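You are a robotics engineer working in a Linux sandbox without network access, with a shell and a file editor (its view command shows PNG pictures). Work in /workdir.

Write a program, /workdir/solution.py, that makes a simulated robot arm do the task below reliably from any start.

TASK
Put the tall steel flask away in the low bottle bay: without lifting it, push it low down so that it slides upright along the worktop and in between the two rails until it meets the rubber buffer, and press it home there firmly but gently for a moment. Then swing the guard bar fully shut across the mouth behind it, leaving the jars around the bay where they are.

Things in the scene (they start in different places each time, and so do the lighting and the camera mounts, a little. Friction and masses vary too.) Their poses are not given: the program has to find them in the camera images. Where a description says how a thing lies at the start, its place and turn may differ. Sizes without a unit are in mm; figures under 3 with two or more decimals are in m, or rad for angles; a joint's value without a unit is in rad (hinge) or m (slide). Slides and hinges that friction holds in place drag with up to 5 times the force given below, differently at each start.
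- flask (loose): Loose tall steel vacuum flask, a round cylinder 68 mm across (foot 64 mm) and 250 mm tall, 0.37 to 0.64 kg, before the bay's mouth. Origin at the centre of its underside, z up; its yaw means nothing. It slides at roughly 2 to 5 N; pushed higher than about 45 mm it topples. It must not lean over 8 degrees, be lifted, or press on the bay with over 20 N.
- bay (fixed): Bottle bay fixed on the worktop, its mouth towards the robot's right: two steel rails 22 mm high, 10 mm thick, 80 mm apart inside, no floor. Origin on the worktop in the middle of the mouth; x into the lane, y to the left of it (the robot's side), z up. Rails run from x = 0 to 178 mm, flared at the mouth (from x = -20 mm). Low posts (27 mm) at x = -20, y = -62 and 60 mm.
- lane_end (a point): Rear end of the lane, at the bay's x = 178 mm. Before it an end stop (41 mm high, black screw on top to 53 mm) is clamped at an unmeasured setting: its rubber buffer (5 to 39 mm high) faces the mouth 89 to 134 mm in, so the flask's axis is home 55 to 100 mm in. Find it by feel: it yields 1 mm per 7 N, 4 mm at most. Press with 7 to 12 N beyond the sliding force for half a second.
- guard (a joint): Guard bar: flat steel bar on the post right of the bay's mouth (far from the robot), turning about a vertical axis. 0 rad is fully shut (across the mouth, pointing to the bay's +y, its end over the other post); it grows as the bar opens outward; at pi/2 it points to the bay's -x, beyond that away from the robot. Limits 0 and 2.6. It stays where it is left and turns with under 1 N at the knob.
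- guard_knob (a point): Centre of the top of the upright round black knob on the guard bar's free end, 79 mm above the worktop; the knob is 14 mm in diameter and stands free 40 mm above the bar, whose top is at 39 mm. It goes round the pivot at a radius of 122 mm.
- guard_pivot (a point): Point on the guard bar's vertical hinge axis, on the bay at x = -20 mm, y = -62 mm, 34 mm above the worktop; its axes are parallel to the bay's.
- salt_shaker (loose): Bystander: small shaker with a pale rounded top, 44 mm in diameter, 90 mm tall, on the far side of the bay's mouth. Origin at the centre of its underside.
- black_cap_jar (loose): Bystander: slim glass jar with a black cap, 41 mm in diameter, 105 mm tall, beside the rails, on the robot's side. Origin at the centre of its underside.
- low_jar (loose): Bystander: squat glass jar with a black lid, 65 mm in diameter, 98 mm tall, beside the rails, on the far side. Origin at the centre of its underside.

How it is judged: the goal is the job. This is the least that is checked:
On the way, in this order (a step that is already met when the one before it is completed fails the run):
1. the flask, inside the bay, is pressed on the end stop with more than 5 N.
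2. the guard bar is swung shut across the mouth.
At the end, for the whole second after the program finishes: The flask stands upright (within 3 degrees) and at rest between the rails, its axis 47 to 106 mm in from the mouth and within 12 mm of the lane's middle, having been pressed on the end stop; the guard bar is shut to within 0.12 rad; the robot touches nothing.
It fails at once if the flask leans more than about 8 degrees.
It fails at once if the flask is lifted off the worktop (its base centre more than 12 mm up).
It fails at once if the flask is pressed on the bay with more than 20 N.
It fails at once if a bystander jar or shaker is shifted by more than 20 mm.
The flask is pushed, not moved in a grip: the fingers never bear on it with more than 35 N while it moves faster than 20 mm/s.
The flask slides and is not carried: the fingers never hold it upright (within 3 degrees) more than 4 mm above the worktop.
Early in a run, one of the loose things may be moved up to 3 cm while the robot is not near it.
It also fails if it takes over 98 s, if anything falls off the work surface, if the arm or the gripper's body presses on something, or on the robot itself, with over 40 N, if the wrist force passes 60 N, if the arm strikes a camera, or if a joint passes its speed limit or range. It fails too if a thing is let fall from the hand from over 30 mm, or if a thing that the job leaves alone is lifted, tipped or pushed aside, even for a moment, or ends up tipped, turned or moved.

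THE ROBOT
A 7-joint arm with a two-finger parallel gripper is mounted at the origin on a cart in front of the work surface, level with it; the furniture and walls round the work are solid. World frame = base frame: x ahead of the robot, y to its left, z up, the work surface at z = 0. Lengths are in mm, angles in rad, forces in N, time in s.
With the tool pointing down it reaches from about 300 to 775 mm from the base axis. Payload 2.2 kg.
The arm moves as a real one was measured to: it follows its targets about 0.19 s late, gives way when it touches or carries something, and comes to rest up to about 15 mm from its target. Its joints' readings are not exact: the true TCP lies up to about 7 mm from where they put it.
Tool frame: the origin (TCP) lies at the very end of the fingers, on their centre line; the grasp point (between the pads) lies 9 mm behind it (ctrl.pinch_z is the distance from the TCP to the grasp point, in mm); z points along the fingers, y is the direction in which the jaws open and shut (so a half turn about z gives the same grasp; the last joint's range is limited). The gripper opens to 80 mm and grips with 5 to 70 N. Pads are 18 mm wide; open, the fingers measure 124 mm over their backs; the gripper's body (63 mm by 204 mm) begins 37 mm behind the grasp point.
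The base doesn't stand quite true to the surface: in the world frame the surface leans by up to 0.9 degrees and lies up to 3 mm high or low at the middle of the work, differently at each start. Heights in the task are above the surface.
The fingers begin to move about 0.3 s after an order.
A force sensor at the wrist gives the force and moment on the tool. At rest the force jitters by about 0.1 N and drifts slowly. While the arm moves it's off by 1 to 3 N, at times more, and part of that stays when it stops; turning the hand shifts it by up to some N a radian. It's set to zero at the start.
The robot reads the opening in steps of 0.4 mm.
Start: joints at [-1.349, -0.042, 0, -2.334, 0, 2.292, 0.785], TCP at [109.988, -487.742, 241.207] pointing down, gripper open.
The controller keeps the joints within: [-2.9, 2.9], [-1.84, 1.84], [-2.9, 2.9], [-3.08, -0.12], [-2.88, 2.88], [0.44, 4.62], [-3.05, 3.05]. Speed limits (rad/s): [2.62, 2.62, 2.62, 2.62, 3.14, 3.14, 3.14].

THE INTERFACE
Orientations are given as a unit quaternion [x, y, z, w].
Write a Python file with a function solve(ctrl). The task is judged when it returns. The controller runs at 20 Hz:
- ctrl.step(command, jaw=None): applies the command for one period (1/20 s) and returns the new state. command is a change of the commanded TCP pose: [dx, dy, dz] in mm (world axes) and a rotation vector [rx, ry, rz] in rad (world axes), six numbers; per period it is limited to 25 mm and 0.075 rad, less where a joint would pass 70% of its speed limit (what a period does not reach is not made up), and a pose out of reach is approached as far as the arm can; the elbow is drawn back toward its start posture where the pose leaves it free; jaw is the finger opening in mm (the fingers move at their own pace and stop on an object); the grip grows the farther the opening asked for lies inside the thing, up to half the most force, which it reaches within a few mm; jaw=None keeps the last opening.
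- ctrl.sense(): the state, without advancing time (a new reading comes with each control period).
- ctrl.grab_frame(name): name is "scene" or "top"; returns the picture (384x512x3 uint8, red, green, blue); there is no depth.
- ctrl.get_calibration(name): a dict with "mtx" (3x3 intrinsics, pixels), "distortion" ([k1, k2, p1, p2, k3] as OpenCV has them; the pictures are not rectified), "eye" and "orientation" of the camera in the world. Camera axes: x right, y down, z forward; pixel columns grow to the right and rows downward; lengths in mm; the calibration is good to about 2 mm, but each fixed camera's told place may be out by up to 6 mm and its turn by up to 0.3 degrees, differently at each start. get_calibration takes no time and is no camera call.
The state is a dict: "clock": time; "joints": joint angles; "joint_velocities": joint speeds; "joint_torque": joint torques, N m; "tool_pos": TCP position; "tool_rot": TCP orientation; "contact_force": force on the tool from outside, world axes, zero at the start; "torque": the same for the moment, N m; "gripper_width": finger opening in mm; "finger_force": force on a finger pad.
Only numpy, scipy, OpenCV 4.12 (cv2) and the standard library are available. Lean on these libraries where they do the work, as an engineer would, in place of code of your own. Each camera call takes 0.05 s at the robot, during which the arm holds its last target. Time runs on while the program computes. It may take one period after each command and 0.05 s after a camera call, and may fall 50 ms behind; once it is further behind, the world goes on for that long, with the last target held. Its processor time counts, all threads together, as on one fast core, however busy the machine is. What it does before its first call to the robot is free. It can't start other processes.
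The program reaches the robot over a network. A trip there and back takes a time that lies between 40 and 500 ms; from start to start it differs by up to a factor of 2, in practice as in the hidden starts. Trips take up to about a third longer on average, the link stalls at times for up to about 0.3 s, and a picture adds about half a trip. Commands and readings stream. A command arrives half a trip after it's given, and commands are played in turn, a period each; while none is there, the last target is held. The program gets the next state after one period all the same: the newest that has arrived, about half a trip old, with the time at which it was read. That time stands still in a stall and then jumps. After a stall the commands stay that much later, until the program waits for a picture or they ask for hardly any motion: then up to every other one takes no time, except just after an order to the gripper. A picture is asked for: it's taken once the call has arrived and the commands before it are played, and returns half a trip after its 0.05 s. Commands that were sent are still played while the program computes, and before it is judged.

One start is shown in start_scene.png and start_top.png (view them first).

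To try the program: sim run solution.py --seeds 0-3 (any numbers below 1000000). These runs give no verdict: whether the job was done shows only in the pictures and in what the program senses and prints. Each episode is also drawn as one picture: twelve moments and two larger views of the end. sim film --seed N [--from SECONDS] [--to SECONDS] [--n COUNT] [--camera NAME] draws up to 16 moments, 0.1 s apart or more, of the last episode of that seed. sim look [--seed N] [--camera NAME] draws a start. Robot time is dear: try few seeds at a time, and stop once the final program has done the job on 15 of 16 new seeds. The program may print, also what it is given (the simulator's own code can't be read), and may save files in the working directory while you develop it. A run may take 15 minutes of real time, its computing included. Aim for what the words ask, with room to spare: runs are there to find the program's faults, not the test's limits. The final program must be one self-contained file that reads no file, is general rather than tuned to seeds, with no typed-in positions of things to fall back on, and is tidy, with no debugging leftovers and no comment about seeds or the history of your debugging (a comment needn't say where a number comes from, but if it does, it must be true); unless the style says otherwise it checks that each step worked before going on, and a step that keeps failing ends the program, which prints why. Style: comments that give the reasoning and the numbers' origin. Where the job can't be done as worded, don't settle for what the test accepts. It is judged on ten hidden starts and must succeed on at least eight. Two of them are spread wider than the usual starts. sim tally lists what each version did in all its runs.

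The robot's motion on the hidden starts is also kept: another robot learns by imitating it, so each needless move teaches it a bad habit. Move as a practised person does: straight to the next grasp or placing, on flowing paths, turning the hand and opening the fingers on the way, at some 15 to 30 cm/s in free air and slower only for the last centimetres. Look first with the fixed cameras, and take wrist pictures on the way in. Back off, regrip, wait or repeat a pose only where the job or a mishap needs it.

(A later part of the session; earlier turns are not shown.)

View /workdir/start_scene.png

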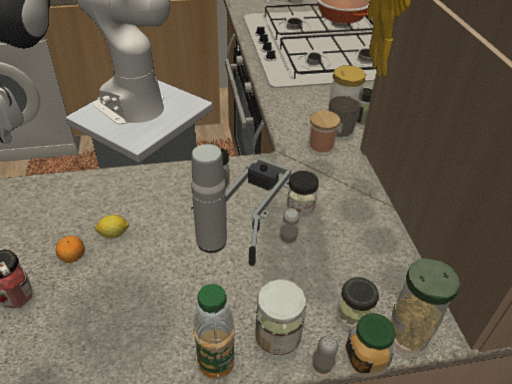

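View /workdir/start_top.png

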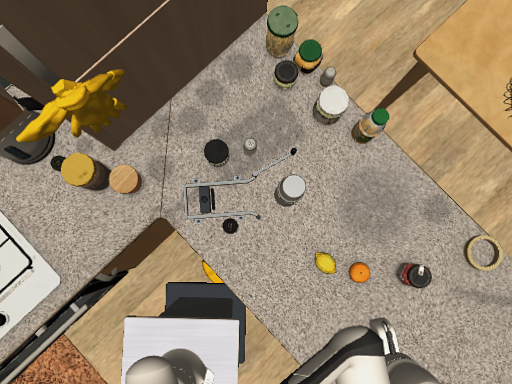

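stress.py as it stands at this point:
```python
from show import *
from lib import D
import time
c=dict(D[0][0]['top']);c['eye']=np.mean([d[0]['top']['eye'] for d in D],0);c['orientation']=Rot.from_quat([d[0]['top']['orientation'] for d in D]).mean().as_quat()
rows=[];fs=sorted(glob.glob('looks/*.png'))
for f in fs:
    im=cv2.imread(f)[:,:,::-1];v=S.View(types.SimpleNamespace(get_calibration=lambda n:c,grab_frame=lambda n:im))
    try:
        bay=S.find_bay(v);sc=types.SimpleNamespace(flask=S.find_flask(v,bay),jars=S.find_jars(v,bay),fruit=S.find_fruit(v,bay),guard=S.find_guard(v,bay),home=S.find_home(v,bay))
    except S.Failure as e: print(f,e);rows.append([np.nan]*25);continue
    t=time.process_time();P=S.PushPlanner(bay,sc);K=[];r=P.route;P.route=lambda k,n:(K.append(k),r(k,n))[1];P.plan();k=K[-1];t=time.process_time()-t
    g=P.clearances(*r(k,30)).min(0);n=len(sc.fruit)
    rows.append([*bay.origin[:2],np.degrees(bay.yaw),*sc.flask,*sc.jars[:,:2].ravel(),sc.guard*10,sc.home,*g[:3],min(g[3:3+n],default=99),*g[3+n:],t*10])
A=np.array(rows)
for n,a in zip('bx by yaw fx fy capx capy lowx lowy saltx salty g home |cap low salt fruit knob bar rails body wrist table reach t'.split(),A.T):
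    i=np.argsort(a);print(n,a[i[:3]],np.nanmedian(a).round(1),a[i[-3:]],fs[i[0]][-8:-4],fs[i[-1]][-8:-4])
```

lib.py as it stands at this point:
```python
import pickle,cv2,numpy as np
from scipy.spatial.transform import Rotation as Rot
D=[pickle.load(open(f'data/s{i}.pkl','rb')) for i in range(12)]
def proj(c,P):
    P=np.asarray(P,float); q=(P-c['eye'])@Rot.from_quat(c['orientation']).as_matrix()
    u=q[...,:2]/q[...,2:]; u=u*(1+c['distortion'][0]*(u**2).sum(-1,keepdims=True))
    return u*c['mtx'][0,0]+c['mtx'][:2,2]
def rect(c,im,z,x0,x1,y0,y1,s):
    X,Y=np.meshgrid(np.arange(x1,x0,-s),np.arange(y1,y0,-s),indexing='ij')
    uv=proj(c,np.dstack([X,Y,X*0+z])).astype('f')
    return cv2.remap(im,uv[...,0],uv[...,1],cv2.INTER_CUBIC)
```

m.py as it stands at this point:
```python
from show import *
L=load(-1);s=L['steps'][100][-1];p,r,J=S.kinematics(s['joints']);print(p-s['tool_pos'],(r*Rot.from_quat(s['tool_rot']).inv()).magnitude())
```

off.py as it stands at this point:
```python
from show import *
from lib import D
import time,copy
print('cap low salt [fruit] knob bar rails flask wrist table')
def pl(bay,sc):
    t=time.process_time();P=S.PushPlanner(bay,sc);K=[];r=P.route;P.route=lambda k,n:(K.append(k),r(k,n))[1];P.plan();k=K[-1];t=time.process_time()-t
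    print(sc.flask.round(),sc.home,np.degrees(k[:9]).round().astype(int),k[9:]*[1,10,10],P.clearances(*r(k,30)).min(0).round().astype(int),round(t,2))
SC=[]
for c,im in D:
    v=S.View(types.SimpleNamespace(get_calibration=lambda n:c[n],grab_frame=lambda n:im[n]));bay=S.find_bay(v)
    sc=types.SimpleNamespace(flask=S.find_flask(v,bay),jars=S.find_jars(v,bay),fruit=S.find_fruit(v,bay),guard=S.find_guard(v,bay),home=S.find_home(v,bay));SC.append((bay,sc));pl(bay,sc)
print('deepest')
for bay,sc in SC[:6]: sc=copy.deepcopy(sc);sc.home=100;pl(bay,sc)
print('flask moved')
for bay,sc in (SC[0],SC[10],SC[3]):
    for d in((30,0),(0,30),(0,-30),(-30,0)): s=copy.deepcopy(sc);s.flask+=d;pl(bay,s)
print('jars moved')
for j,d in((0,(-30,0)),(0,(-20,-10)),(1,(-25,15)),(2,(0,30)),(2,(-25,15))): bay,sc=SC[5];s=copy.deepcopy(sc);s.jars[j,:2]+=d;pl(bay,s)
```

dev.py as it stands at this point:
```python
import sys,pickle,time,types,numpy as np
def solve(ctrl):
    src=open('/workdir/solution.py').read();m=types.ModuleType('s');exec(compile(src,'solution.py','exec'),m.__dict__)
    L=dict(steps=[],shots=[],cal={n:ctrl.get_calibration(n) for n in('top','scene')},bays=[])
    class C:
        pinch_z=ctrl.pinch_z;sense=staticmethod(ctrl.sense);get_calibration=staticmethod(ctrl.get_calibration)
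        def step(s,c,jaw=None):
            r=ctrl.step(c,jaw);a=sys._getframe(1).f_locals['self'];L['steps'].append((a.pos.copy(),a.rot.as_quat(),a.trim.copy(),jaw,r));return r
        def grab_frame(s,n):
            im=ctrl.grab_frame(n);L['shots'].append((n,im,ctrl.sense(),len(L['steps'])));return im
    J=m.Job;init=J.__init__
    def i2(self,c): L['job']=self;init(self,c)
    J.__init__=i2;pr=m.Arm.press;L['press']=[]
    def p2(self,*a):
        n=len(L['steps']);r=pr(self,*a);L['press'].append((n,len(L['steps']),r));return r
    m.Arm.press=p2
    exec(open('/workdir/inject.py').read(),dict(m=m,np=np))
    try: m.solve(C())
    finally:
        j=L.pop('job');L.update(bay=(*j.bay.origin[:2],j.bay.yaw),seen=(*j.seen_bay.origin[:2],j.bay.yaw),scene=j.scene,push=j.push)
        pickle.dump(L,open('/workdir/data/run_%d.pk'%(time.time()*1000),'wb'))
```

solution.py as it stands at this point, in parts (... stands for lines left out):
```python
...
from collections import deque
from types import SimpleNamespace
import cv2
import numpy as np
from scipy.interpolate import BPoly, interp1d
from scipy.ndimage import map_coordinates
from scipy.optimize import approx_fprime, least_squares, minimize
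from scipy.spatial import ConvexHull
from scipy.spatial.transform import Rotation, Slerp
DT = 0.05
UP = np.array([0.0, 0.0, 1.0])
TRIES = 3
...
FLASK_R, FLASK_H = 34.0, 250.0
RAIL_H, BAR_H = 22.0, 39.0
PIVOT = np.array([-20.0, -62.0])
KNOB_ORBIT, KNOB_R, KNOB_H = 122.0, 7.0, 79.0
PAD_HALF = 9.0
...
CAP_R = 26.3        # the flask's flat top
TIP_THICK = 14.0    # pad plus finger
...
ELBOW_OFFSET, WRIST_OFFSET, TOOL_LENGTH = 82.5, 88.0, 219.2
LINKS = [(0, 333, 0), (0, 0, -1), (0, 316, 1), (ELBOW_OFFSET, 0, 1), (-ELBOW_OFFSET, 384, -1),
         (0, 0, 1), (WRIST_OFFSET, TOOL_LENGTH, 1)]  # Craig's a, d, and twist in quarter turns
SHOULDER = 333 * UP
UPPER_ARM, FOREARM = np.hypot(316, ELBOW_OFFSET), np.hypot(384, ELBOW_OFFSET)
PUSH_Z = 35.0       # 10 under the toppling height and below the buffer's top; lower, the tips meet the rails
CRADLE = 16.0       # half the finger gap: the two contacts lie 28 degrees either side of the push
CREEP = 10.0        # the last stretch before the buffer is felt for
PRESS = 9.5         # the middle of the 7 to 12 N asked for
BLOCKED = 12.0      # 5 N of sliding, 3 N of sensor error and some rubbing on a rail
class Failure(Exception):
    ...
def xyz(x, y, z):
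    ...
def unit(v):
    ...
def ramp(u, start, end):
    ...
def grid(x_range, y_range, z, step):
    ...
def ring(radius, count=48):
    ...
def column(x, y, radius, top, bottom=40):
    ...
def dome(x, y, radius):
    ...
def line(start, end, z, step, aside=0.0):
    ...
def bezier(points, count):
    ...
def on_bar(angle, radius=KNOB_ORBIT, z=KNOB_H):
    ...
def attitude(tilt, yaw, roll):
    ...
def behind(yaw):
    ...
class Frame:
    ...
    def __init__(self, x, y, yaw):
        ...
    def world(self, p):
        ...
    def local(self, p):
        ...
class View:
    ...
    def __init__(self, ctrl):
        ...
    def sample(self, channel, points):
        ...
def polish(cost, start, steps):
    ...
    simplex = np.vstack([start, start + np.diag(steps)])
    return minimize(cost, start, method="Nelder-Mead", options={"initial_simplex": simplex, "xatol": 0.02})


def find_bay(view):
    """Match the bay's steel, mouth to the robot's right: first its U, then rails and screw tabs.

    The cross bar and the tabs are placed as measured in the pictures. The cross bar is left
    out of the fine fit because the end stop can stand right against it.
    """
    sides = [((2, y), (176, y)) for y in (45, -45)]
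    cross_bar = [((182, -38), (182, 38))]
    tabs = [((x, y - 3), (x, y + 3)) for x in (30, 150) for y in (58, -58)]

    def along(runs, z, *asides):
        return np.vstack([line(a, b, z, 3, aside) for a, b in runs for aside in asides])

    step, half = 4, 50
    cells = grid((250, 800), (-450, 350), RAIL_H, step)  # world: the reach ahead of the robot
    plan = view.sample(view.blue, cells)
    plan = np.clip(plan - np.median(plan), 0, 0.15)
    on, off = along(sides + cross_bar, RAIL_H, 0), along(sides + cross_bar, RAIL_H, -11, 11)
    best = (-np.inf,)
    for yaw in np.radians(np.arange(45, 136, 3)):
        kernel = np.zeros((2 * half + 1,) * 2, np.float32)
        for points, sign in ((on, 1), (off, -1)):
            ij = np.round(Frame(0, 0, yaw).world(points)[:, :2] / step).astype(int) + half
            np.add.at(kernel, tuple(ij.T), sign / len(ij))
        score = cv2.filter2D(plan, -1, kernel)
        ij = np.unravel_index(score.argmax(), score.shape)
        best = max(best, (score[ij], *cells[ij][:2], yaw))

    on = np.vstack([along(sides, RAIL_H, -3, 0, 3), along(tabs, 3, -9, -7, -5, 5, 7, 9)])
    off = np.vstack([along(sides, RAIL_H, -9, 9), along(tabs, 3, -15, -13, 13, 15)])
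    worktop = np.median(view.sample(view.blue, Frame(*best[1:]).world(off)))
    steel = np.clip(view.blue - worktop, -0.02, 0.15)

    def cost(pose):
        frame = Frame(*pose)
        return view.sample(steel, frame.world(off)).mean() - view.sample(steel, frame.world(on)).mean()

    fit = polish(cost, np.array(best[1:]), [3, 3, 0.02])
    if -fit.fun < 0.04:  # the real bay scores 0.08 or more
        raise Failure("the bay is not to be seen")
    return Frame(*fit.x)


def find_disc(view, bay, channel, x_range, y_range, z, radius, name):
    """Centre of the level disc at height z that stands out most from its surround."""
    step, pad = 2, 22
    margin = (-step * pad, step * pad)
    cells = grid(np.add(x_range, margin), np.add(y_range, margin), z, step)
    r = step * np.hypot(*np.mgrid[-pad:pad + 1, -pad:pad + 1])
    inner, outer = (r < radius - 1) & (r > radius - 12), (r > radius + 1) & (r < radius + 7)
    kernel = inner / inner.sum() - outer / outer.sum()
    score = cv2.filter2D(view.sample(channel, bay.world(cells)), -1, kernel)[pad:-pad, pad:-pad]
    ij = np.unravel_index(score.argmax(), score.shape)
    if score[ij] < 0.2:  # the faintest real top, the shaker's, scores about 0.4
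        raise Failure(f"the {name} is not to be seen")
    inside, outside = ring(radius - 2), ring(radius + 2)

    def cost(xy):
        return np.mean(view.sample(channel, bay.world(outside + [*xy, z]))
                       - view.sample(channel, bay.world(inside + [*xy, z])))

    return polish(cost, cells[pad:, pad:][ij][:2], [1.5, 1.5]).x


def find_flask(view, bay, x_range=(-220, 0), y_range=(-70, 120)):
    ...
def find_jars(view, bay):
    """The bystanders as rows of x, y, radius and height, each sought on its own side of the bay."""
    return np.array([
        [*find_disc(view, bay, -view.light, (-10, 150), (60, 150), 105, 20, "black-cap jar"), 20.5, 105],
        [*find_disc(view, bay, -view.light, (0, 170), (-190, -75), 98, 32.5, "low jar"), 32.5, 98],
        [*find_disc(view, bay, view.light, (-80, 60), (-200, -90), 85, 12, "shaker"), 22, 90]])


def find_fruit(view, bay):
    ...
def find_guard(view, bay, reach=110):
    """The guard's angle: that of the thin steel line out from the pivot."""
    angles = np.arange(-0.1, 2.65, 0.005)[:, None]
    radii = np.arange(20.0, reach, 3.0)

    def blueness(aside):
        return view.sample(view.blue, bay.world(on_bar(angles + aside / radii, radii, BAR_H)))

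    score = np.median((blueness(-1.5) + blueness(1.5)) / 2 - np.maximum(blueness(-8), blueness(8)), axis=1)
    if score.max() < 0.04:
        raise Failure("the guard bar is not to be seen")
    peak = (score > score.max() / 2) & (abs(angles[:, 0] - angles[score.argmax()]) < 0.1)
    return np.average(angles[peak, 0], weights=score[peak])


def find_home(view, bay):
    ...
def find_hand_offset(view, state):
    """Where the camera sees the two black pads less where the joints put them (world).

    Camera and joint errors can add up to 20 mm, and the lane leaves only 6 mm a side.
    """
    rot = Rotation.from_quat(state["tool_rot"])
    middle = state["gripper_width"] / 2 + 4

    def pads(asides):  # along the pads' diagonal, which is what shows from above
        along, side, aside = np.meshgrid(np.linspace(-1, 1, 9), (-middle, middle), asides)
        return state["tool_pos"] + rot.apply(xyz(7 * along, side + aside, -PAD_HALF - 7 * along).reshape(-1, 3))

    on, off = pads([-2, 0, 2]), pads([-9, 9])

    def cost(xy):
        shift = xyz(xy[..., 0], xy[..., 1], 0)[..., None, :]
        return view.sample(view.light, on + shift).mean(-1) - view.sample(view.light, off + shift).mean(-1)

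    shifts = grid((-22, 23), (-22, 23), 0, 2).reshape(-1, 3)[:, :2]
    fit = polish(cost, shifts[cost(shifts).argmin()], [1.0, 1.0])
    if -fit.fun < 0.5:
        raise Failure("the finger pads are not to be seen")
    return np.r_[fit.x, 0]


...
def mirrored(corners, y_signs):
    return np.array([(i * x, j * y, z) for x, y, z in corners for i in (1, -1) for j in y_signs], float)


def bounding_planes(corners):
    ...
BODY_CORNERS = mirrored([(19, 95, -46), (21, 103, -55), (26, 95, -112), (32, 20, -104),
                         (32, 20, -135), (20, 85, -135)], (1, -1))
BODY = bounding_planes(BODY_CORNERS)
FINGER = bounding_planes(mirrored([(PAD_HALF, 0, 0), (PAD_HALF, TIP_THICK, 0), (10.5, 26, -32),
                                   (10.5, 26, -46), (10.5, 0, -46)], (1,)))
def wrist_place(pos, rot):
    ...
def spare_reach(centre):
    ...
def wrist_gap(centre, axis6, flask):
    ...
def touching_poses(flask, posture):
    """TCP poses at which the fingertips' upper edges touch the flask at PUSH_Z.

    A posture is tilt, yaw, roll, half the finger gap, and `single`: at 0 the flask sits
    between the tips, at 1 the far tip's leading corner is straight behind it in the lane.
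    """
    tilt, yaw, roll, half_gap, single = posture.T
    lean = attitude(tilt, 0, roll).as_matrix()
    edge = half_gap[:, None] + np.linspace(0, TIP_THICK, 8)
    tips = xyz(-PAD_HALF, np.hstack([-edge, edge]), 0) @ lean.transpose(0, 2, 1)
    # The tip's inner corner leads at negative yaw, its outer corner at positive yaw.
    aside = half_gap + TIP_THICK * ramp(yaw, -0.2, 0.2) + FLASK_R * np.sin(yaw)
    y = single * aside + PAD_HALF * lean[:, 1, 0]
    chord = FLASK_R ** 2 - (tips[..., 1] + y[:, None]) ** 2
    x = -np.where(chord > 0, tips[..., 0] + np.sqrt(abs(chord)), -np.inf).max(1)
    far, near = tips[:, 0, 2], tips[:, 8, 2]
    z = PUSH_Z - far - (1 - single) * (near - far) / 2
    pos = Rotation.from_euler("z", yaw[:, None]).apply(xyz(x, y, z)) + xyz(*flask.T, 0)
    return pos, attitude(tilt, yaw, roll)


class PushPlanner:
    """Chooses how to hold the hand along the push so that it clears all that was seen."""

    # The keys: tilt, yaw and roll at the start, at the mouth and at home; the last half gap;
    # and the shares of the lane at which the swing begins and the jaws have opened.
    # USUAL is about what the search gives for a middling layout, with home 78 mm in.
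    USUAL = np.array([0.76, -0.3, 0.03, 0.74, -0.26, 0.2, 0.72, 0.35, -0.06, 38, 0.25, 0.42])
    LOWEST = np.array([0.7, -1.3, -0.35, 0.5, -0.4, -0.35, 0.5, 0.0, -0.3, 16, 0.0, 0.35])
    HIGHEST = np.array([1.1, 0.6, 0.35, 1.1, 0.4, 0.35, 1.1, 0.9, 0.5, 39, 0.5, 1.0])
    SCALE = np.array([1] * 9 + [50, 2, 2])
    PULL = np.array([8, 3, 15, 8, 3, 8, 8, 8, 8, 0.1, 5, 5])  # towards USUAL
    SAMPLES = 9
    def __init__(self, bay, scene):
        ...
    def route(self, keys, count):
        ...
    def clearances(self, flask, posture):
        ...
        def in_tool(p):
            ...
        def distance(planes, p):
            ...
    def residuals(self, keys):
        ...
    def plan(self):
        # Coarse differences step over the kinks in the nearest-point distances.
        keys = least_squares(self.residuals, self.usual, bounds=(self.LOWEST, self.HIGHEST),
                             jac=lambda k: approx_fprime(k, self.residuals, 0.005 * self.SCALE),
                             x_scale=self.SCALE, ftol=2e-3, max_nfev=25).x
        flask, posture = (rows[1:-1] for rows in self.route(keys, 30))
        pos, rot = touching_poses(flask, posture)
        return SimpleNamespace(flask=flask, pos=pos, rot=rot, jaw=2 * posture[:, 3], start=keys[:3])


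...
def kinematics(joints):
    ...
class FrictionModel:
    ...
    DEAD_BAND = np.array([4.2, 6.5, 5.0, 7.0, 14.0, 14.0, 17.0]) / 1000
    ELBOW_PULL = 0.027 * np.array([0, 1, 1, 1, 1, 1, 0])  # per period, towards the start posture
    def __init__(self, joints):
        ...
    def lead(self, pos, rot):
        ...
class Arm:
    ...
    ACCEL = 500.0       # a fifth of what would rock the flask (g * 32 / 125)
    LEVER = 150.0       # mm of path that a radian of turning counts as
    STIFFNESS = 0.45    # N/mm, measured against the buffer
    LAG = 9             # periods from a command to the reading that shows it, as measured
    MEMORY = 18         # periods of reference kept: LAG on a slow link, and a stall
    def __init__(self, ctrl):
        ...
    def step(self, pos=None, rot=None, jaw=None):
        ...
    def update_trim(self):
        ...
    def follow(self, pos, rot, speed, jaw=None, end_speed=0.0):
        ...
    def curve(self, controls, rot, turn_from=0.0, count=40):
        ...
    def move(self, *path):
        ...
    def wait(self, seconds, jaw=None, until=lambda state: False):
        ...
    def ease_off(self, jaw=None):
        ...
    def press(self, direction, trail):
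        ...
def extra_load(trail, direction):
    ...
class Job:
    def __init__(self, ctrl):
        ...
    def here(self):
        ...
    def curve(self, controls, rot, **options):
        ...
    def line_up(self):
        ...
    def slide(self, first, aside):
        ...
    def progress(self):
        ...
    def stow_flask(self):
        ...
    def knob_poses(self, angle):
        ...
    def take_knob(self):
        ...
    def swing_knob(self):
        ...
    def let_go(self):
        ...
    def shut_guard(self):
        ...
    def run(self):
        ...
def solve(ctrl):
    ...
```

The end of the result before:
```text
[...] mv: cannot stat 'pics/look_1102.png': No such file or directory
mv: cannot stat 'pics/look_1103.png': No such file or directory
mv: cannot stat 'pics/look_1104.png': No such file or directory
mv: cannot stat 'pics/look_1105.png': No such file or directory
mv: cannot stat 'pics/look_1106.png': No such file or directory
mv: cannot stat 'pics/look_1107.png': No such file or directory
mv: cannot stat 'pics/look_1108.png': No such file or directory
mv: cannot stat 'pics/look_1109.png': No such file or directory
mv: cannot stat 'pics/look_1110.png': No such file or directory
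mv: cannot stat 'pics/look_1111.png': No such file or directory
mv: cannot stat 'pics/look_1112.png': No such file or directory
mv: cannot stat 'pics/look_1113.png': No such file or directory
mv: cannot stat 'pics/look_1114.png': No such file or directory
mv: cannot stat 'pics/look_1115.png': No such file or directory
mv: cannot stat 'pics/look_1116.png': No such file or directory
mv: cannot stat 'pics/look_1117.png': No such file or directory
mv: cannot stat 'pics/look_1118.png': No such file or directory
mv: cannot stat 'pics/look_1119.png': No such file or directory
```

```bash
cd /workdir; ls pics | grep look | wc -l; i=1000; for f in $(ls -tr pics/look_*.png | tail -120); do mv $f looks/$i.png; i=$((i+1)); done; OMP_NUM_THREADS=1 python3 stress.py
```

```text
122
bx [398.8 417.5 418.3] 497.8 [561.5 564.0 583.6] 1051 1087
by [-272.7 -254.3 -248.0] -164.4 [-79.3 -78.0 -70.9] 1013 1054
yaw [78.9 79.3 79.4] 87.6 [97.2 97.5 97.9] 1095 1096
fx [-138.5 -138.2 -138.0] -110.6 [-86.9 -83.6 -82.3] 1094 1000
fy [-1.6 -0.8  0.7] 27.4 [52.8 56.4 58.3] 1092 1027
capx [43.8 44.8 45.1] 53.5 [61.2 73.8 77.5] 1020 1000
capy [76.9 77.0 77.9] 84.7 [90.3 90.4 90.4] 1100 1087
lowx [57.5 58.2 59.2] 72.9 [86.2 94.7 97.9] 1071 1014
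lowy [-131.1 -129.7 -129.6] -118.8 [-108.8 -108.5 -107.5] 1092 1079
saltx [-22.4 -22.0 -19.8] -7.4 [28.9 32.5 50.5] 1058 1000
salty [-151.3 -150.1 -148.8] -135.4 [-121.4 -113.9 -112.8] 1082 1117
g [17.9 18.0 18.1] 19.2 [20.5 20.5 20.5] 1097 1091
home [55.0 55.0 56.0] 79.5 [ 99.5  99.5 100.0] 1000 1073
|cap [ 9.0  9.6 10.3] 15.3 [16.4 27.9 29.2] 1039 1014
low [16.6 18.0 22.2] 41.5 [63.7 76.1 79.0] 1076 1000
salt [23.9 27.1 27.2] 47.3 [62.8 66.3 68.3] 1117 1082
fruit [-4.3 -4.2 -2.3] 27.2 [81.1 85.6 99.0] 1028 1030
knob [6.2 8.7 9.3] 16.0 [23.3 23.8 24.1] 1051 1082
bar [6.7 7.0 7.8] 9.3 [14.4 14.8 15.3] 1028 1015
rails [1.6 1.8 3.4] 7.1 [8.5 8.7 8.8] 1015 1100
body [16.8 17.2 17.3] 19.5 [19.8 19.9 20.1] 1010 1102
wrist [15.5 20.4 20.5] 22.2 [23.0 23.0 24.8] 1028 1102
table [12.0 12.5 12.7] 14.8 [17.0 17.0 17.2] 1069 1097
reach [62.1 64.3 64.7] 165.0 [256.0 271.8 286.8] 1094 1026
t [1.0 1.0 1.0] 1.9 [4.1 4.2 4.9] 1086 1110
```

```bash
cd /workdir; cat >> stress.py <<'E'
from lib import proj
ids=list(np.argsort(-A[:,9])[:5])+list(np.argsort(A[:,16])[:3]);o=[]
for i in ids:
    a=cv2.resize(cv2.imread(fs[i]),None,fx=2.5,fy=2.5,interpolation=cv2.INTER_CUBIC);r=A[i];bay=S.Frame(r[0],r[1],np.radians(r[2]));print(fs[i],r.round().astype(int))
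    P=np.vstack([S.line((0,45),(178,45),22,8),S.line((0,-45),(178,-45),22,8),S.line((182,-45),(182,45),22,8),S.ring(26,16)+[*r[3:5],250],S.ring(20,16)+[*r[5:7],105],S.ring(32,16)+[*r[7:9],98],S.ring(12,10)+[*r[9:11],85],S.on_bar(r[11]/10,np.arange(0,122,10),39)])
    for u in proj(c,bay.world(P)): cv2.circle(a,tuple((u*2.5+1).astype(int)),1,(0,0,255),-1)
    o.append(a[250:750,400:920])
cv2.imwrite('pics/z.png',np.vstack([np.hstack(o[:4]),np.hstack(o[4:])]))
E
OMP_NUM_THREADS=1 python3 stress.py | tail -8
```

View /workdir/pics/z.png

```text
looks/1000.png [ 423 -254   84  -82    4   77   88   95 -119   51 -114   20   55   28   79   51   13   14   11    9   19   22   15  124    4]
looks/1117.png [ 554 -104   86 -105   10   48   90   76 -109   32 -113   19   89   14   28   24   86   15    9    8   19   23   14  173    2]
looks/1101.png [ 497  -96   96 -113   24   55   77   71 -125   29 -127   20   61   16   53   53   69   18   10    8   20   23   16  159    2]
looks/1096.png [ 516 -156   98 -104   13   48   82   71 -117   28 -127   19   66   16   45   52   78   16    8    7   20   22   17  112    1]
looks/1046.png [ 528 -193   85 -122   41   47   88   71 -127   27 -121   18   89   14   39   31   28   16    8    6   19   22   14  165    2]
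looks/1028.png [ 457 -210   82  -99   29   46   84   81 -123   -6 -140   20   95   10   35   39   -4   19    7    5   18   16   14  195    5]
looks/1039.png [ 445 -202   93 -107   48   46   85   70 -125   -1 -138   18   97    9   29   36   -4   13    7    4   19   21   14  165    2]
looks/1100.png [ 443 -218   80 -125   28   59   77   71 -122  -12 -136   20   74   16   48   51   -2   23   10    9   19   23   14  184    2]
```

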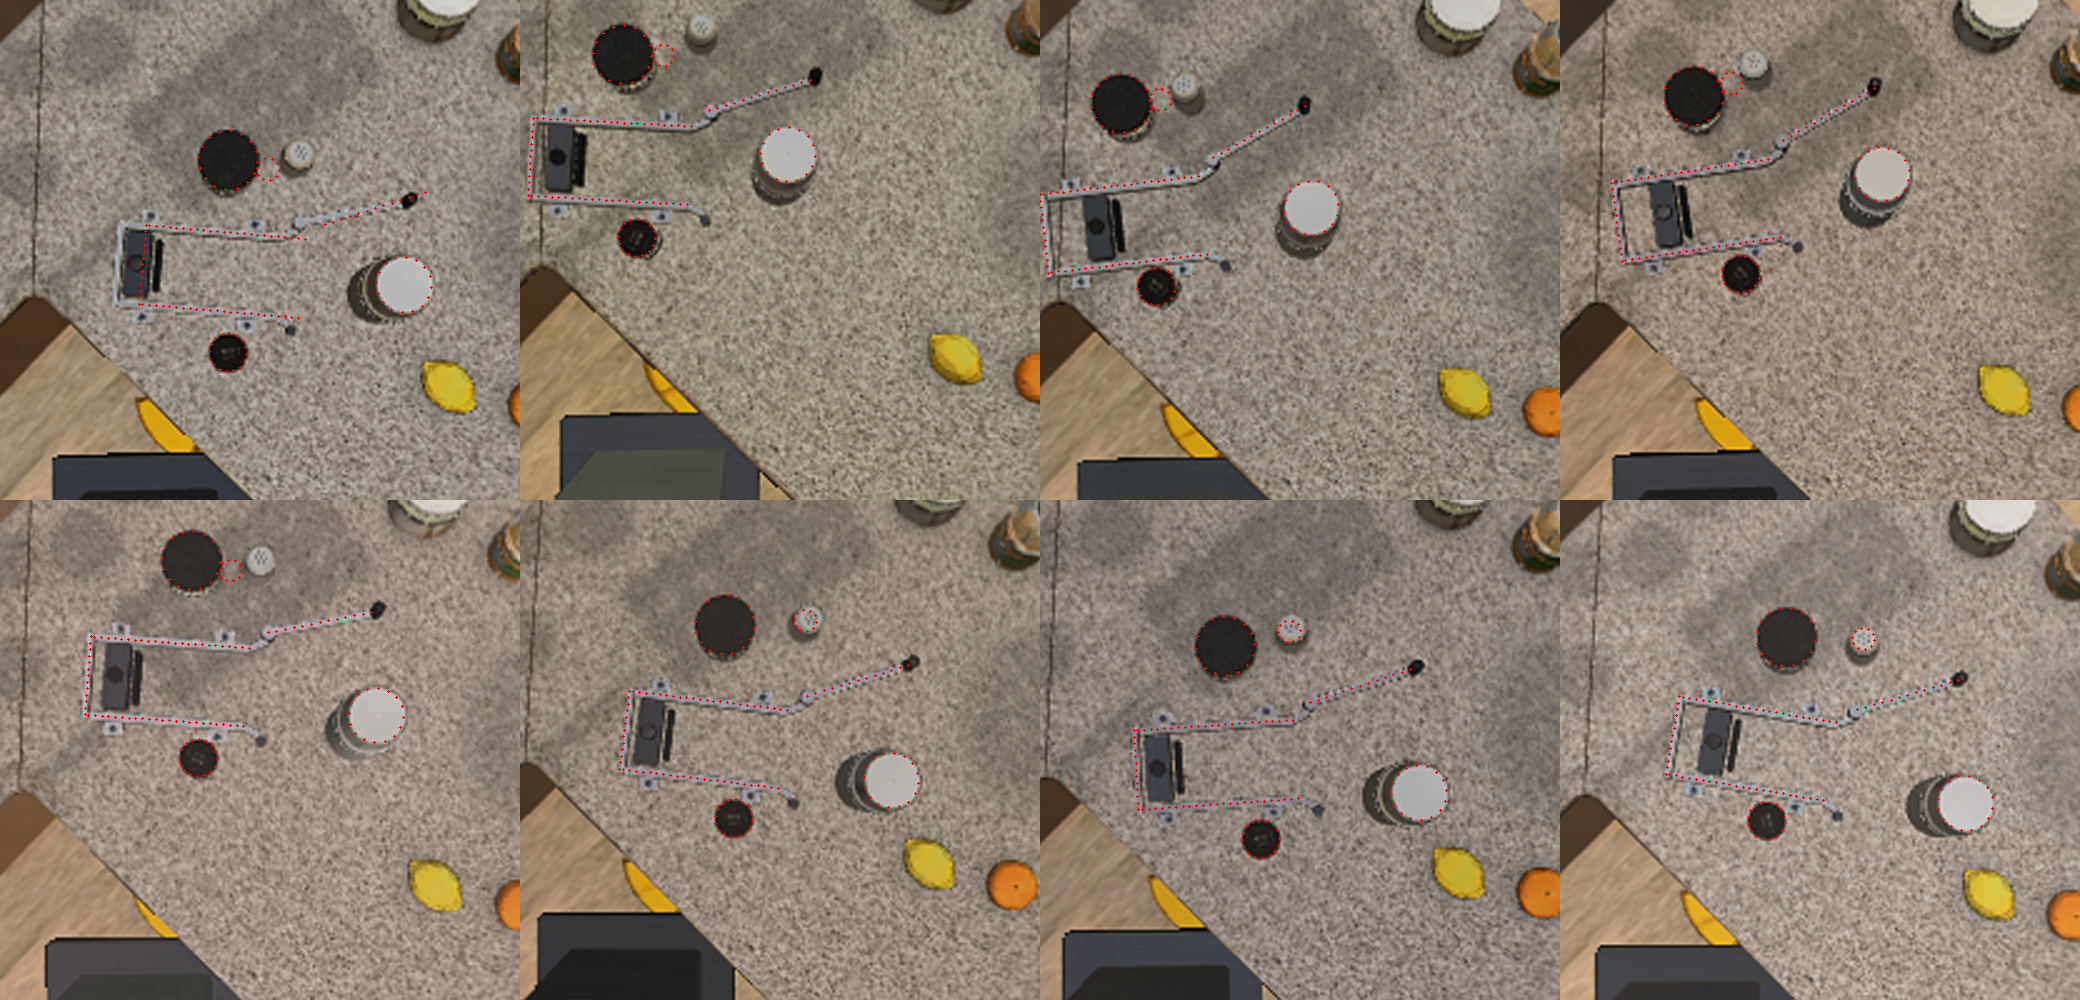

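```bash
cd /workdir; python3 - <<'E'
s=open('solution.py').read()
def R(a,b):
    global s
    assert s.count(a)==1,(s.count(a),a); s=s.replace(a,b)
def between(a,b,new):
    global s
    i=s.index(a);j=s.index(b,i);s=s[:i]+new+s[j:]
R('''The cross bar is left
    out of the fine fit because the end stop can stand right against it.''','''The end stop can pass for
    the cross bar, so the place along the lane is settled by the tabs alone.''')
R('''    fit = polish(cost, np.array(best[1:]), [3, 3, 0.02])
''','''    slid = np.array(best[1:]) + np.arange(-50, 51, 2)[:, None] * behind(best[3])
    fit = polish(cost, min(slid, key=cost), [3, 3, 0.02])
''')
R('''    return np.array([
        [*find_disc(view, bay, -view.light, (-10''','''    # Only what outshines the worktop counts for the shaker, or the edge of a black lid would win.
    worktop = np.median(view.sample(view.light, bay.world(grid((-80, 60), (-200, -90), 0, 5))))
    pale = np.maximum(view.light, worktop - 0.1)
    return np.array([
        [*find_disc(view, bay, -view.light, (-10''')
R('''view.light, (-80, 60), (-200, -90), 85, 12, "shaker")''','''pale, (-80, 60), (-200, -90), 85, 13, "shaker")''')
R("[0.76, -0.3, 0.03, 0.74, -0.26, 0.2,","[0.75, -0.3, 0.18, 0.74, -0.28, 0.22,")
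R("PULL = np.array([8, 3, 15,","PULL = np.array([8, 3, 8,")
between("        # Coarse differences","        flask, posture = (rows",'''        # The search is local. If it ends up tight, try it from other ways of starting the push.
        best = None
        for start in (self.usual[:3], (0.75, -0.5, 0.33), (0.75, 0.0, -0.2)):
            # Coarse differences step over the kinks in the nearest-point distances.
            fit = least_squares(self.residuals, np.r_[start, self.usual[3:]], bounds=(self.LOWEST, self.HIGHEST),
                                jac=lambda k: approx_fprime(k, self.residuals, 0.005 * self.SCALE),
                                x_scale=self.SCALE, ftol=2e-3, max_nfev=25)
            best = fit if best is None or fit.cost < best.cost else best
            if (self.clearances(*self.route(best.x, self.SAMPLES)) > 0.45 * self.wanted).all():
                break
        keys = best.x
''')
R("if score[ij] < 0.2:  # the faintest real top, the shaker's, scores about 0.4","if score[ij] < 0.1:  # the faintest real top, the shaker's, scores 0.2 or more")
open('solution.py','w').write(s)
E
cat > m.py <<'E'
import re
s=open('solution.py').read().replace("    if score[ij] < 0.1:","    SC.setdefault(name,[]).append(score[ij])\n    if score[ij] < 0.1:").replace("    if -fit.fun < 0.04","    SC.setdefault('bay',[]).append(-fit.fun)\n    if -fit.fun < 0.04").replace("    if score.max() < 0.04","    SC.setdefault('guard',[]).append(score.max())\n    if score.max() < 0.04").replace("    if -fit.fun < 0.5","    SC.setdefault('pads',[]).append(-fit.fun)\n    if -fit.fun < 0.5")
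import solution as S;S.SC={};exec(s,S.__dict__);exec(open('stress.py').read())
for k in range(-11,0): L=load(k);S.find_hand_offset(view(L,1),L['shots'][1][2]);S.find_guard(view(L,-1),S.Frame(*L['seen']),80)
for k,v in S.SC.items(): print(k,np.sort(v)[:4]*100,np.median(v)*100)
E
OMP_NUM_THREADS=1 python3 m.py;OMP_NUM_THREADS=1 python3 off.py | tail -19
```

```text
bx [398.8 417.5 418.3] 497.8 [561.5 564.0 583.6] 1051 1087
by [-272.7 -247.9 -240.9] -164.4 [-79.3 -78.0 -70.9] 1013 1054
yaw [78.9 79.3 79.4] 87.6 [97.2 97.5 97.9] 1095 1096
fx [-138.6 -138.2 -138.0] -110.9 [-87.0 -86.9 -83.6] 1094 1080
fy [-1.6 -0.8  0.7] 27.5 [52.8 56.4 58.3] 1092 1027
capx [43.9 44.8 45.1] 53.2 [59.7 59.8 61.1] 1020 1013
capy [76.9 77.0 77.9] 84.7 [90.4 90.4 90.4] 1100 1087
lowx [57.5 58.2 59.2] 72.3 [85.7 86.0 86.2] 1071 1052
lowy [-131.1 -129.7 -129.6] -118.9 [-108.8 -108.5 -107.5] 1092 1079
saltx [-21.3 -21.2 -20.6] -8.5 [0.6 1.2 4.2] 1009 1081
salty [-152.6 -151.8 -151.6] -140.7 [-129.1 -128.6 -128.0] 1086 1066
g [17.9 18.0 18.1] 19.2 [20.5 20.5 20.5] 1097 1091
home [56.0 56.0 56.0] 80.5 [100.0 100.0 100.0] 1009 1073
|cap [ 9.5  9.6 10.5] 15.3 [16.4 16.8 16.8] 1014 1022
low [16.6 17.6 18.2] 41.4 [60.6 62.5 63.5] 1076 1022
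salt [31.6 33.7 34.7] 51.1 [66.7 68.0 68.8] 1066 1051
fruit [1.7 5.4 8.2] 33.3 [92.6 94.5 99.0] 1051 1030
knob [ 8.2  8.5 10.1] 15.5 [22.2 22.9 23.0] 1048 1091
bar [8.0 8.0 8.0] 9.5 [14.0 17.9 19.5] 1116 1051
rails [2.8 3.0 3.2] 7.3 [8.5 8.6 8.8] 1048 1065
body [16.5 16.5 16.8] 19.4 [19.9 19.9 20.5] 1028 1048
wrist [21.2 21.3 21.3] 22.3 [23.5 25.1 25.8] 1034 1048
table [11.3 11.7 12.0] 14.7 [17.2 17.3 18.3] 1028 1048
reach [52.7 60.6 63.1] 154.5 [257.9 272.3 286.9] 1082 1026
t [1.0 1.0 1.0] 1.8 [ 8.3  9.2 12.5] 1044 1000
looks/1081.png [ 544 -131   84  -87   14   60   85   72 -115    4 -132   20   64   17   45   51   93   19   10    8   20   23   16  141    2]
looks/1041.png [ 520 -169   87 -104   25   48   87   75 -121    1 -142   18   70   15   51   58   56   15    8    6   19   22   15  183    3]
looks/1096.png [ 516 -156   98 -104   13   48   82   71 -117    1 -146   19   66   16   47   64   90   16   10    8   20   23   15   94    2]
looks/1101.png [ 497  -96   96 -113   24   55   77   71 -125    0 -140   20   61   16   53   58   80   16   10    9   20   23   15  144    1]
looks/1011.png [ 486 -182   82 -127   21   55   85   68 -125    0 -141   20   56   16   55   59   17   16    9    8   20   23   16  140    2]
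looks/1051.png [ 399 -181   82 -103   22   45   84   79 -111   -5 -149   19   59   16   55   69    2   10   20    3   18   24   15  192    5]
looks/1023.png [ 447 -222   82 -112   40   54   87   71 -124   -4 -135   20   98   13   32   37    5   15   14    7   19   22   13   94    5]
looks/1069.png [ 429 -187   83  -97   29   47   82   83 -113  -10 -143   18   95   12   28   44    8   10   14    3   18   25   12  193    8]
bay [8.8 9.3 9.5 9.5] 11.95584274828434
flask [35.0 36.5 39.2 40.9] 59.28193
black-cap jar [44.6 75.0 88.9 91.7] 151.55545
low jar [57.7 72.7 73.8 74.8] 110.55775
shaker [19.3 20.6 21.1 21.5] 29.819942
guard [11.8 12.5 12.9 13.3] 19.549538
pads [ 57.2  82.1  98.8 108.9] 117.25261211395264
flask moved
[-71.0  50.0] 57.0 [ 44 -36  10  42 -18  13  42   6   2] [38.9  2.7  4.1] [ 16  61  47  65  15   8   7  19  22  17 210] 0.18
[-101.0   80.0] 57.0 [ 44 -33  10  42 -18  13  42   6   2] [38.8  2.1  4.3] [ 16  61  46  37  15   8   7  19  22  16 209] 0.15
[-101.0   20.0] 57.0 [ 45 -34   2  42 -18  13  42   6   2] [39.0  2.7  4.0] [ 16  61  47  62  15   8   6  19  22  17 210] 0.13
[-131.0   50.0] 57.0 [ 44 -32   6  42 -18  13  42   6   2] [39.0  2.5  4.1] [ 16  61  47  34  15   8   6  19  22  17 210] 0.15
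[-86.0   5.0] 66.0 [ 43 -17  11  42 -13  13  42  12  -3] [39.0  2.5  4.5] [ 16  42  49  67 134  16   9   7  20  22  16 126] 0.17
[-116.0   35.0] 66.0 [ 43 -14  12  42 -12  13  42  12  -3] [39.0  2.5  4.6] [ 16  42  48  37  98  18   9   7  20  22  16 117] 0.24
[-116.0  -25.0] 66.0 [ 45   0 -20  43 -13  10  42  12  -3] [39.0  2.5  3.5] [ 16  42  50  74 113   9  13   5  20  22  13  91] 0.81
[-146.0    5.0] 66.0 [ 44 -18  11  42 -13  13  42  12  -2] [39.0  2.5  4.7] [16 41 49 44 94 16  9  8 20 22 16 93] 0.13
[-104.0   28.0] 55.5 [ 43 -14  12  42 -13  14  43   8   1] [38.9  2.5  4.2] [16 49 67 19 56 20 10  9 20 23 16 79] 0.19
[-134.0   58.0] 55.5 [ 42 -13  13  42 -13  14  43   8   1] [38.9  2.5  4.2] [16 49 67 16 29 21 10  9 19 23 16 67] 0.19
[-134.0   -2.0] 55.5 [ 43 -16  11  42 -13  14  43   9   1] [38.1  2.5  4.2] [16 49 66 36 58 16 10  9 20 23 16 44] 0.2
[-164.0   28.0] 55.5 [ 43 -14  12  42 -13  14  43   9   1] [38.7  2.5  4.2] [16 49 66 28 33 18 10  9 20 23 16 31] 0.2
jars moved
[-90.0  33.0] 84.0 [ 46 -33   6  43 -12   2  44  46   6] [39.0  0.0  4.2] [ 10  11  19  58 121  13   7   3  14  20  19 100] 1.12
[-90.0  33.0] 84.0 [ 44 -32   5  42 -18  13  41  38  -2] [39.0  0.4  4.9] [  8  23  33  61 125  15   8   2  15  21  17 135] 0.71
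[-90.0  33.0] 84.0 [ 45 -28   2  42 -18  12  42  25  -6] [38.8  2.3  4.1] [ 14  14  51  53 123  15   8   6  20  22  13 162] 0.18
[-90.0  33.0] 84.0 [ 45 -27   1  42 -18  12  42  27  -6] [39.0  2.3  3.8] [ 15  36  21  52 123  15   8   6  19  21  14 162] 0.26
[-90.0  33.0] 84.0 [ 45 -27   1  42 -18  12  42  27  -6] [39.0  2.3  3.8] [ 15  36  35  52 123  15   8   6  19  21  14 162] 0.28
```

```bash
cd /workdir; sed -i 's/    if -fit.fun < 0.5:/    if -fit.fun < 0.25:  # pads in plain view score about 1/; s/scores 0.2 or more/scores about 0.2 or more/' solution.py
cat > go.sh <<'E'
sed -i '/^# rev/d' dev.py; echo "# rev $(cat solution.py inject.py | md5sum)" >> dev.py
sim run dev.py --seeds $1 | grep -v "drawn\|printed"; OMP_NUM_THREADS=1 python3 rep.py $2; sim tally | tail -2 | head -1
E
bash go.sh 1051,1023,1014,1013,1082,1048 6
```

```text
seed 1051: ran (23.8 s, 3.08 s of it while the program computed)
  peaks (forces smoothed over 0.04 s; joint_speed as a share of its limit): {'wrist_N': 19.78, 'joint_speed': 0.33}
    Done: flask 56 mm in, 7 mm off the middle; guard at 0.02 rad.
seed 1023: ran (22.3 s, 1.24 s of it while the program computed)
  peaks (forces smoothed over 0.04 s; joint_speed as a share of its limit): {'wrist_N': 14.74, 'joint_speed': 0.31}
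    Done: flask 102 mm in, 1 mm off the middle; guard at -0.02 rad.
seed 1014: ran (20.98 s, 0.56 s of it while the program computed)
  peaks (forces smoothed over 0.04 s; joint_speed as a share of its limit): {'wrist_N': 11.99, 'joint_speed': 0.26}
    Done: flask 101 mm in, 6 mm off the middle; guard at -0.00 rad.
seed 1013: ran (20.79 s, 0.61 s of it while the program computed)
  peaks (forces smoothed over 0.04 s; joint_speed as a share of its limit): {'wrist_N': 15.21, 'joint_speed': 0.41}
    Done: flask 91 mm in, 4 mm off the middle; guard at 0.00 rad.
seed 1082: ran (21.18 s, 0.57 s of it while the program computed)
  peaks (forces smoothed over 0.04 s; joint_speed as a share of its limit): {'wrist_N': 15.98, 'joint_speed': 0.47}
    Done: flask 62 mm in, 10 mm off the middle; guard at -0.00 rad.
seed 1048: ran (20.42 s, 0.43 s of it while the program computed)
  peaks (forces smoothed over 0.04 s; joint_speed as a share of its limit): {'wrist_N': 14.85, 'joint_speed': 0.27}
    Done: flask 78 mm in, 3 mm off the middle; guard at -0.01 rad.
6 run
[-6] bay [447.0, -218.0] off [ 1.7 -0.9] trip 0.30 fl [-115.6   45.2] home 97.5 moved@look fl 0 jars [0.0 0.0 0.0] end fl [101.8   0.6] g -0.017 jars [0.0 0.0 0.0]
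   press True t 9.9-12.2 peak 9.2 in-band 0.90s  2ff slide 1.0 max 1.5 press 10.0 | beyond plan [8.9 4.1 3.3] rot [-1.3  0.8 -1.0] | guard (array([ 4.5, -4.8,  1.7]), 'F 8') grip 15 end 20.5
    cap 3@12.5 low 37@12.0 salt 28@14.7 fruit -3@4.7 fruit2 40@4.9 rail 6@7.4 body 2@10.2 wrist 13@10.0 table 13@6.7 white 90@16.3 bottle 98@16.0 knob 17@6.4 bar 14@7.2
[-5] bay [517.0, -105.0] off [ 6.5 -5.0] trip 0.23 fl [-113.2   15.1] home 100.0 moved@look fl 0 jars [0.0 0.0 0.0] end fl [101.4   5.8] g -0.001 jars [0.1 0.0 0.1]
   press True t 9.3-11.7 peak 8.8 in-band 0.95s  2ff slide 1.0 max 1.4 press 10.0 | beyond plan [ 6.4 -2.8  2.7] rot [-0.7  1.7 -1.8] | guard (array([ 2.7, -3.1,  2.2]), 'F 6') grip 13 end 19.3
    cap 2@11.9 low 18@11.9 salt 33@14.0 fruit 69@4.4 fruit2 135@2.3 rail 6@6.8 body 7@9.5 wrist 12@11.9 table 15@6.5 white 101@15.4 bottle 124@3.8 knob 14@6.0 bar 7@6.7
[-4] bay [447.0, -254.0] off [ 5.8 -3.8] trip 0.23 fl [-105.1   11.4] home 92.5 moved@look fl 0 jars [0.0 0.0 0.0] end fl [91.3  4.2] g 0.002 jars [0.0 0.0 0.1]
   press True t 8.6-10.9 peak 8.9 in-band 0.85s  2ff slide 1.0 max 1.2 press 10.1 | beyond plan [8.1 3.3 2.1] rot [-0.6  1.5 -1.9] | guard (array([ 1.5, -3.5,  3.7]), 'F 7') grip 11 end 19.0
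    cap 10@11.2 low 43@10.1 salt 29@13.3 fruit 15@4.3 fruit2 42@4.1 rail 7@6.4 body 10@11.2 wrist 16@11.2 table 13@4.3 white 77@14.8 bottle 72@14.8 knob 13@5.5 bar 8@6.2
[-3] bay [417.0, -187.0] off [10.4  0.1] trip 0.33 fl [-106.8   27.9] home 59.5 moved@look fl 0 jars [0.0 0.0 0.0] end fl [56.0  6.7] g 0.016 jars [0.1 0.0 0.1]
   press True t 10.9-13.5 peak 9.6 in-band 1.45s  2ff slide 1.1 max 2.1 press 10.8 | beyond plan [8.1 1.0 0.0] rot [-1.0  1.3 -2.6] | guard (array([ 2.0, -3.9,  3.5]), 'F 12') grip 12 end 21.8
    cap 9@13.9 low 59@12.8 salt 33@16.0 fruit -0@6.9 fruit2 44@6.8 rail 4@9.3 body 17@13.9 wrist 24@21.1 table 12@7.4 white 126@17.7 bottle 134@17.6 knob 9@8.3 bar 11@8.9
[-2] bay [506.0, -222.0] off [ 8.0 -8.0] trip 0.32 fl [-118.8   57.1] home 64.0 moved@look fl 0 jars [0.0 0.0 0.0] end fl [62.1  9.8] g -0.004 jars [0.0 0.0 0.0]
   press True t 8.4-10.6 peak 9.3 in-band 0.85s  2ff slide 1.0 max 1.7 press 10.3 | beyond plan [12.4  3.6 -0.7] rot [-0.6  1.7 -1.8] | guard (array([ 2.4, -2.1,  0.6]), 'F 9') grip 12 end 19.3
    cap 9@11.0 low 47@11.0 salt 27@13.1 fruit 29@5.0 fruit2 48@4.4 rail 8@7.4 body 10@11.0 wrist 15@11.0 table 14@4.7 white 44@13.2 bottle 53@14.6 knob 23@6.5 bar 8@6.9
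[-1] bay [504.0, -191.0] off [ 6.8 -8.2] trip 0.23 fl [-100.5    4.3] home 76.0 moved@look fl 0 jars [0.0 0.0 0.0] end fl [78.3  3.2] g -0.007 jars [0.0 0.1 0.1]
   press True t 8.1-10.5 peak 9.0 in-band 1.05s  2ff slide 0.9 max 1.8 press 10.0 | beyond plan [ 8.4 -1.4 -0.3] rot [-0.6  1.7 -1.9] | guard (array([ 3.8, -4.8,  3.1]), 'F 8') grip 13 end 18.6
    cap 10@10.8 low 41@10.8 salt 31@12.8 fruit 13@4.1 fruit2 84@4.1 rail 4@6.5 body 13@10.8 wrist 12@10.8 table 17@6.2 white 66@14.6 bottle 84@14.5 knob 7@5.4 bar 10@6.2
version 6, dev.py: 6 runs, on seeds 1013-1014,1023,1048,1051,1082; peak wrist force 20 N, highest fall 0 mm, largest shift of a thing to be left alone 0 mm
```

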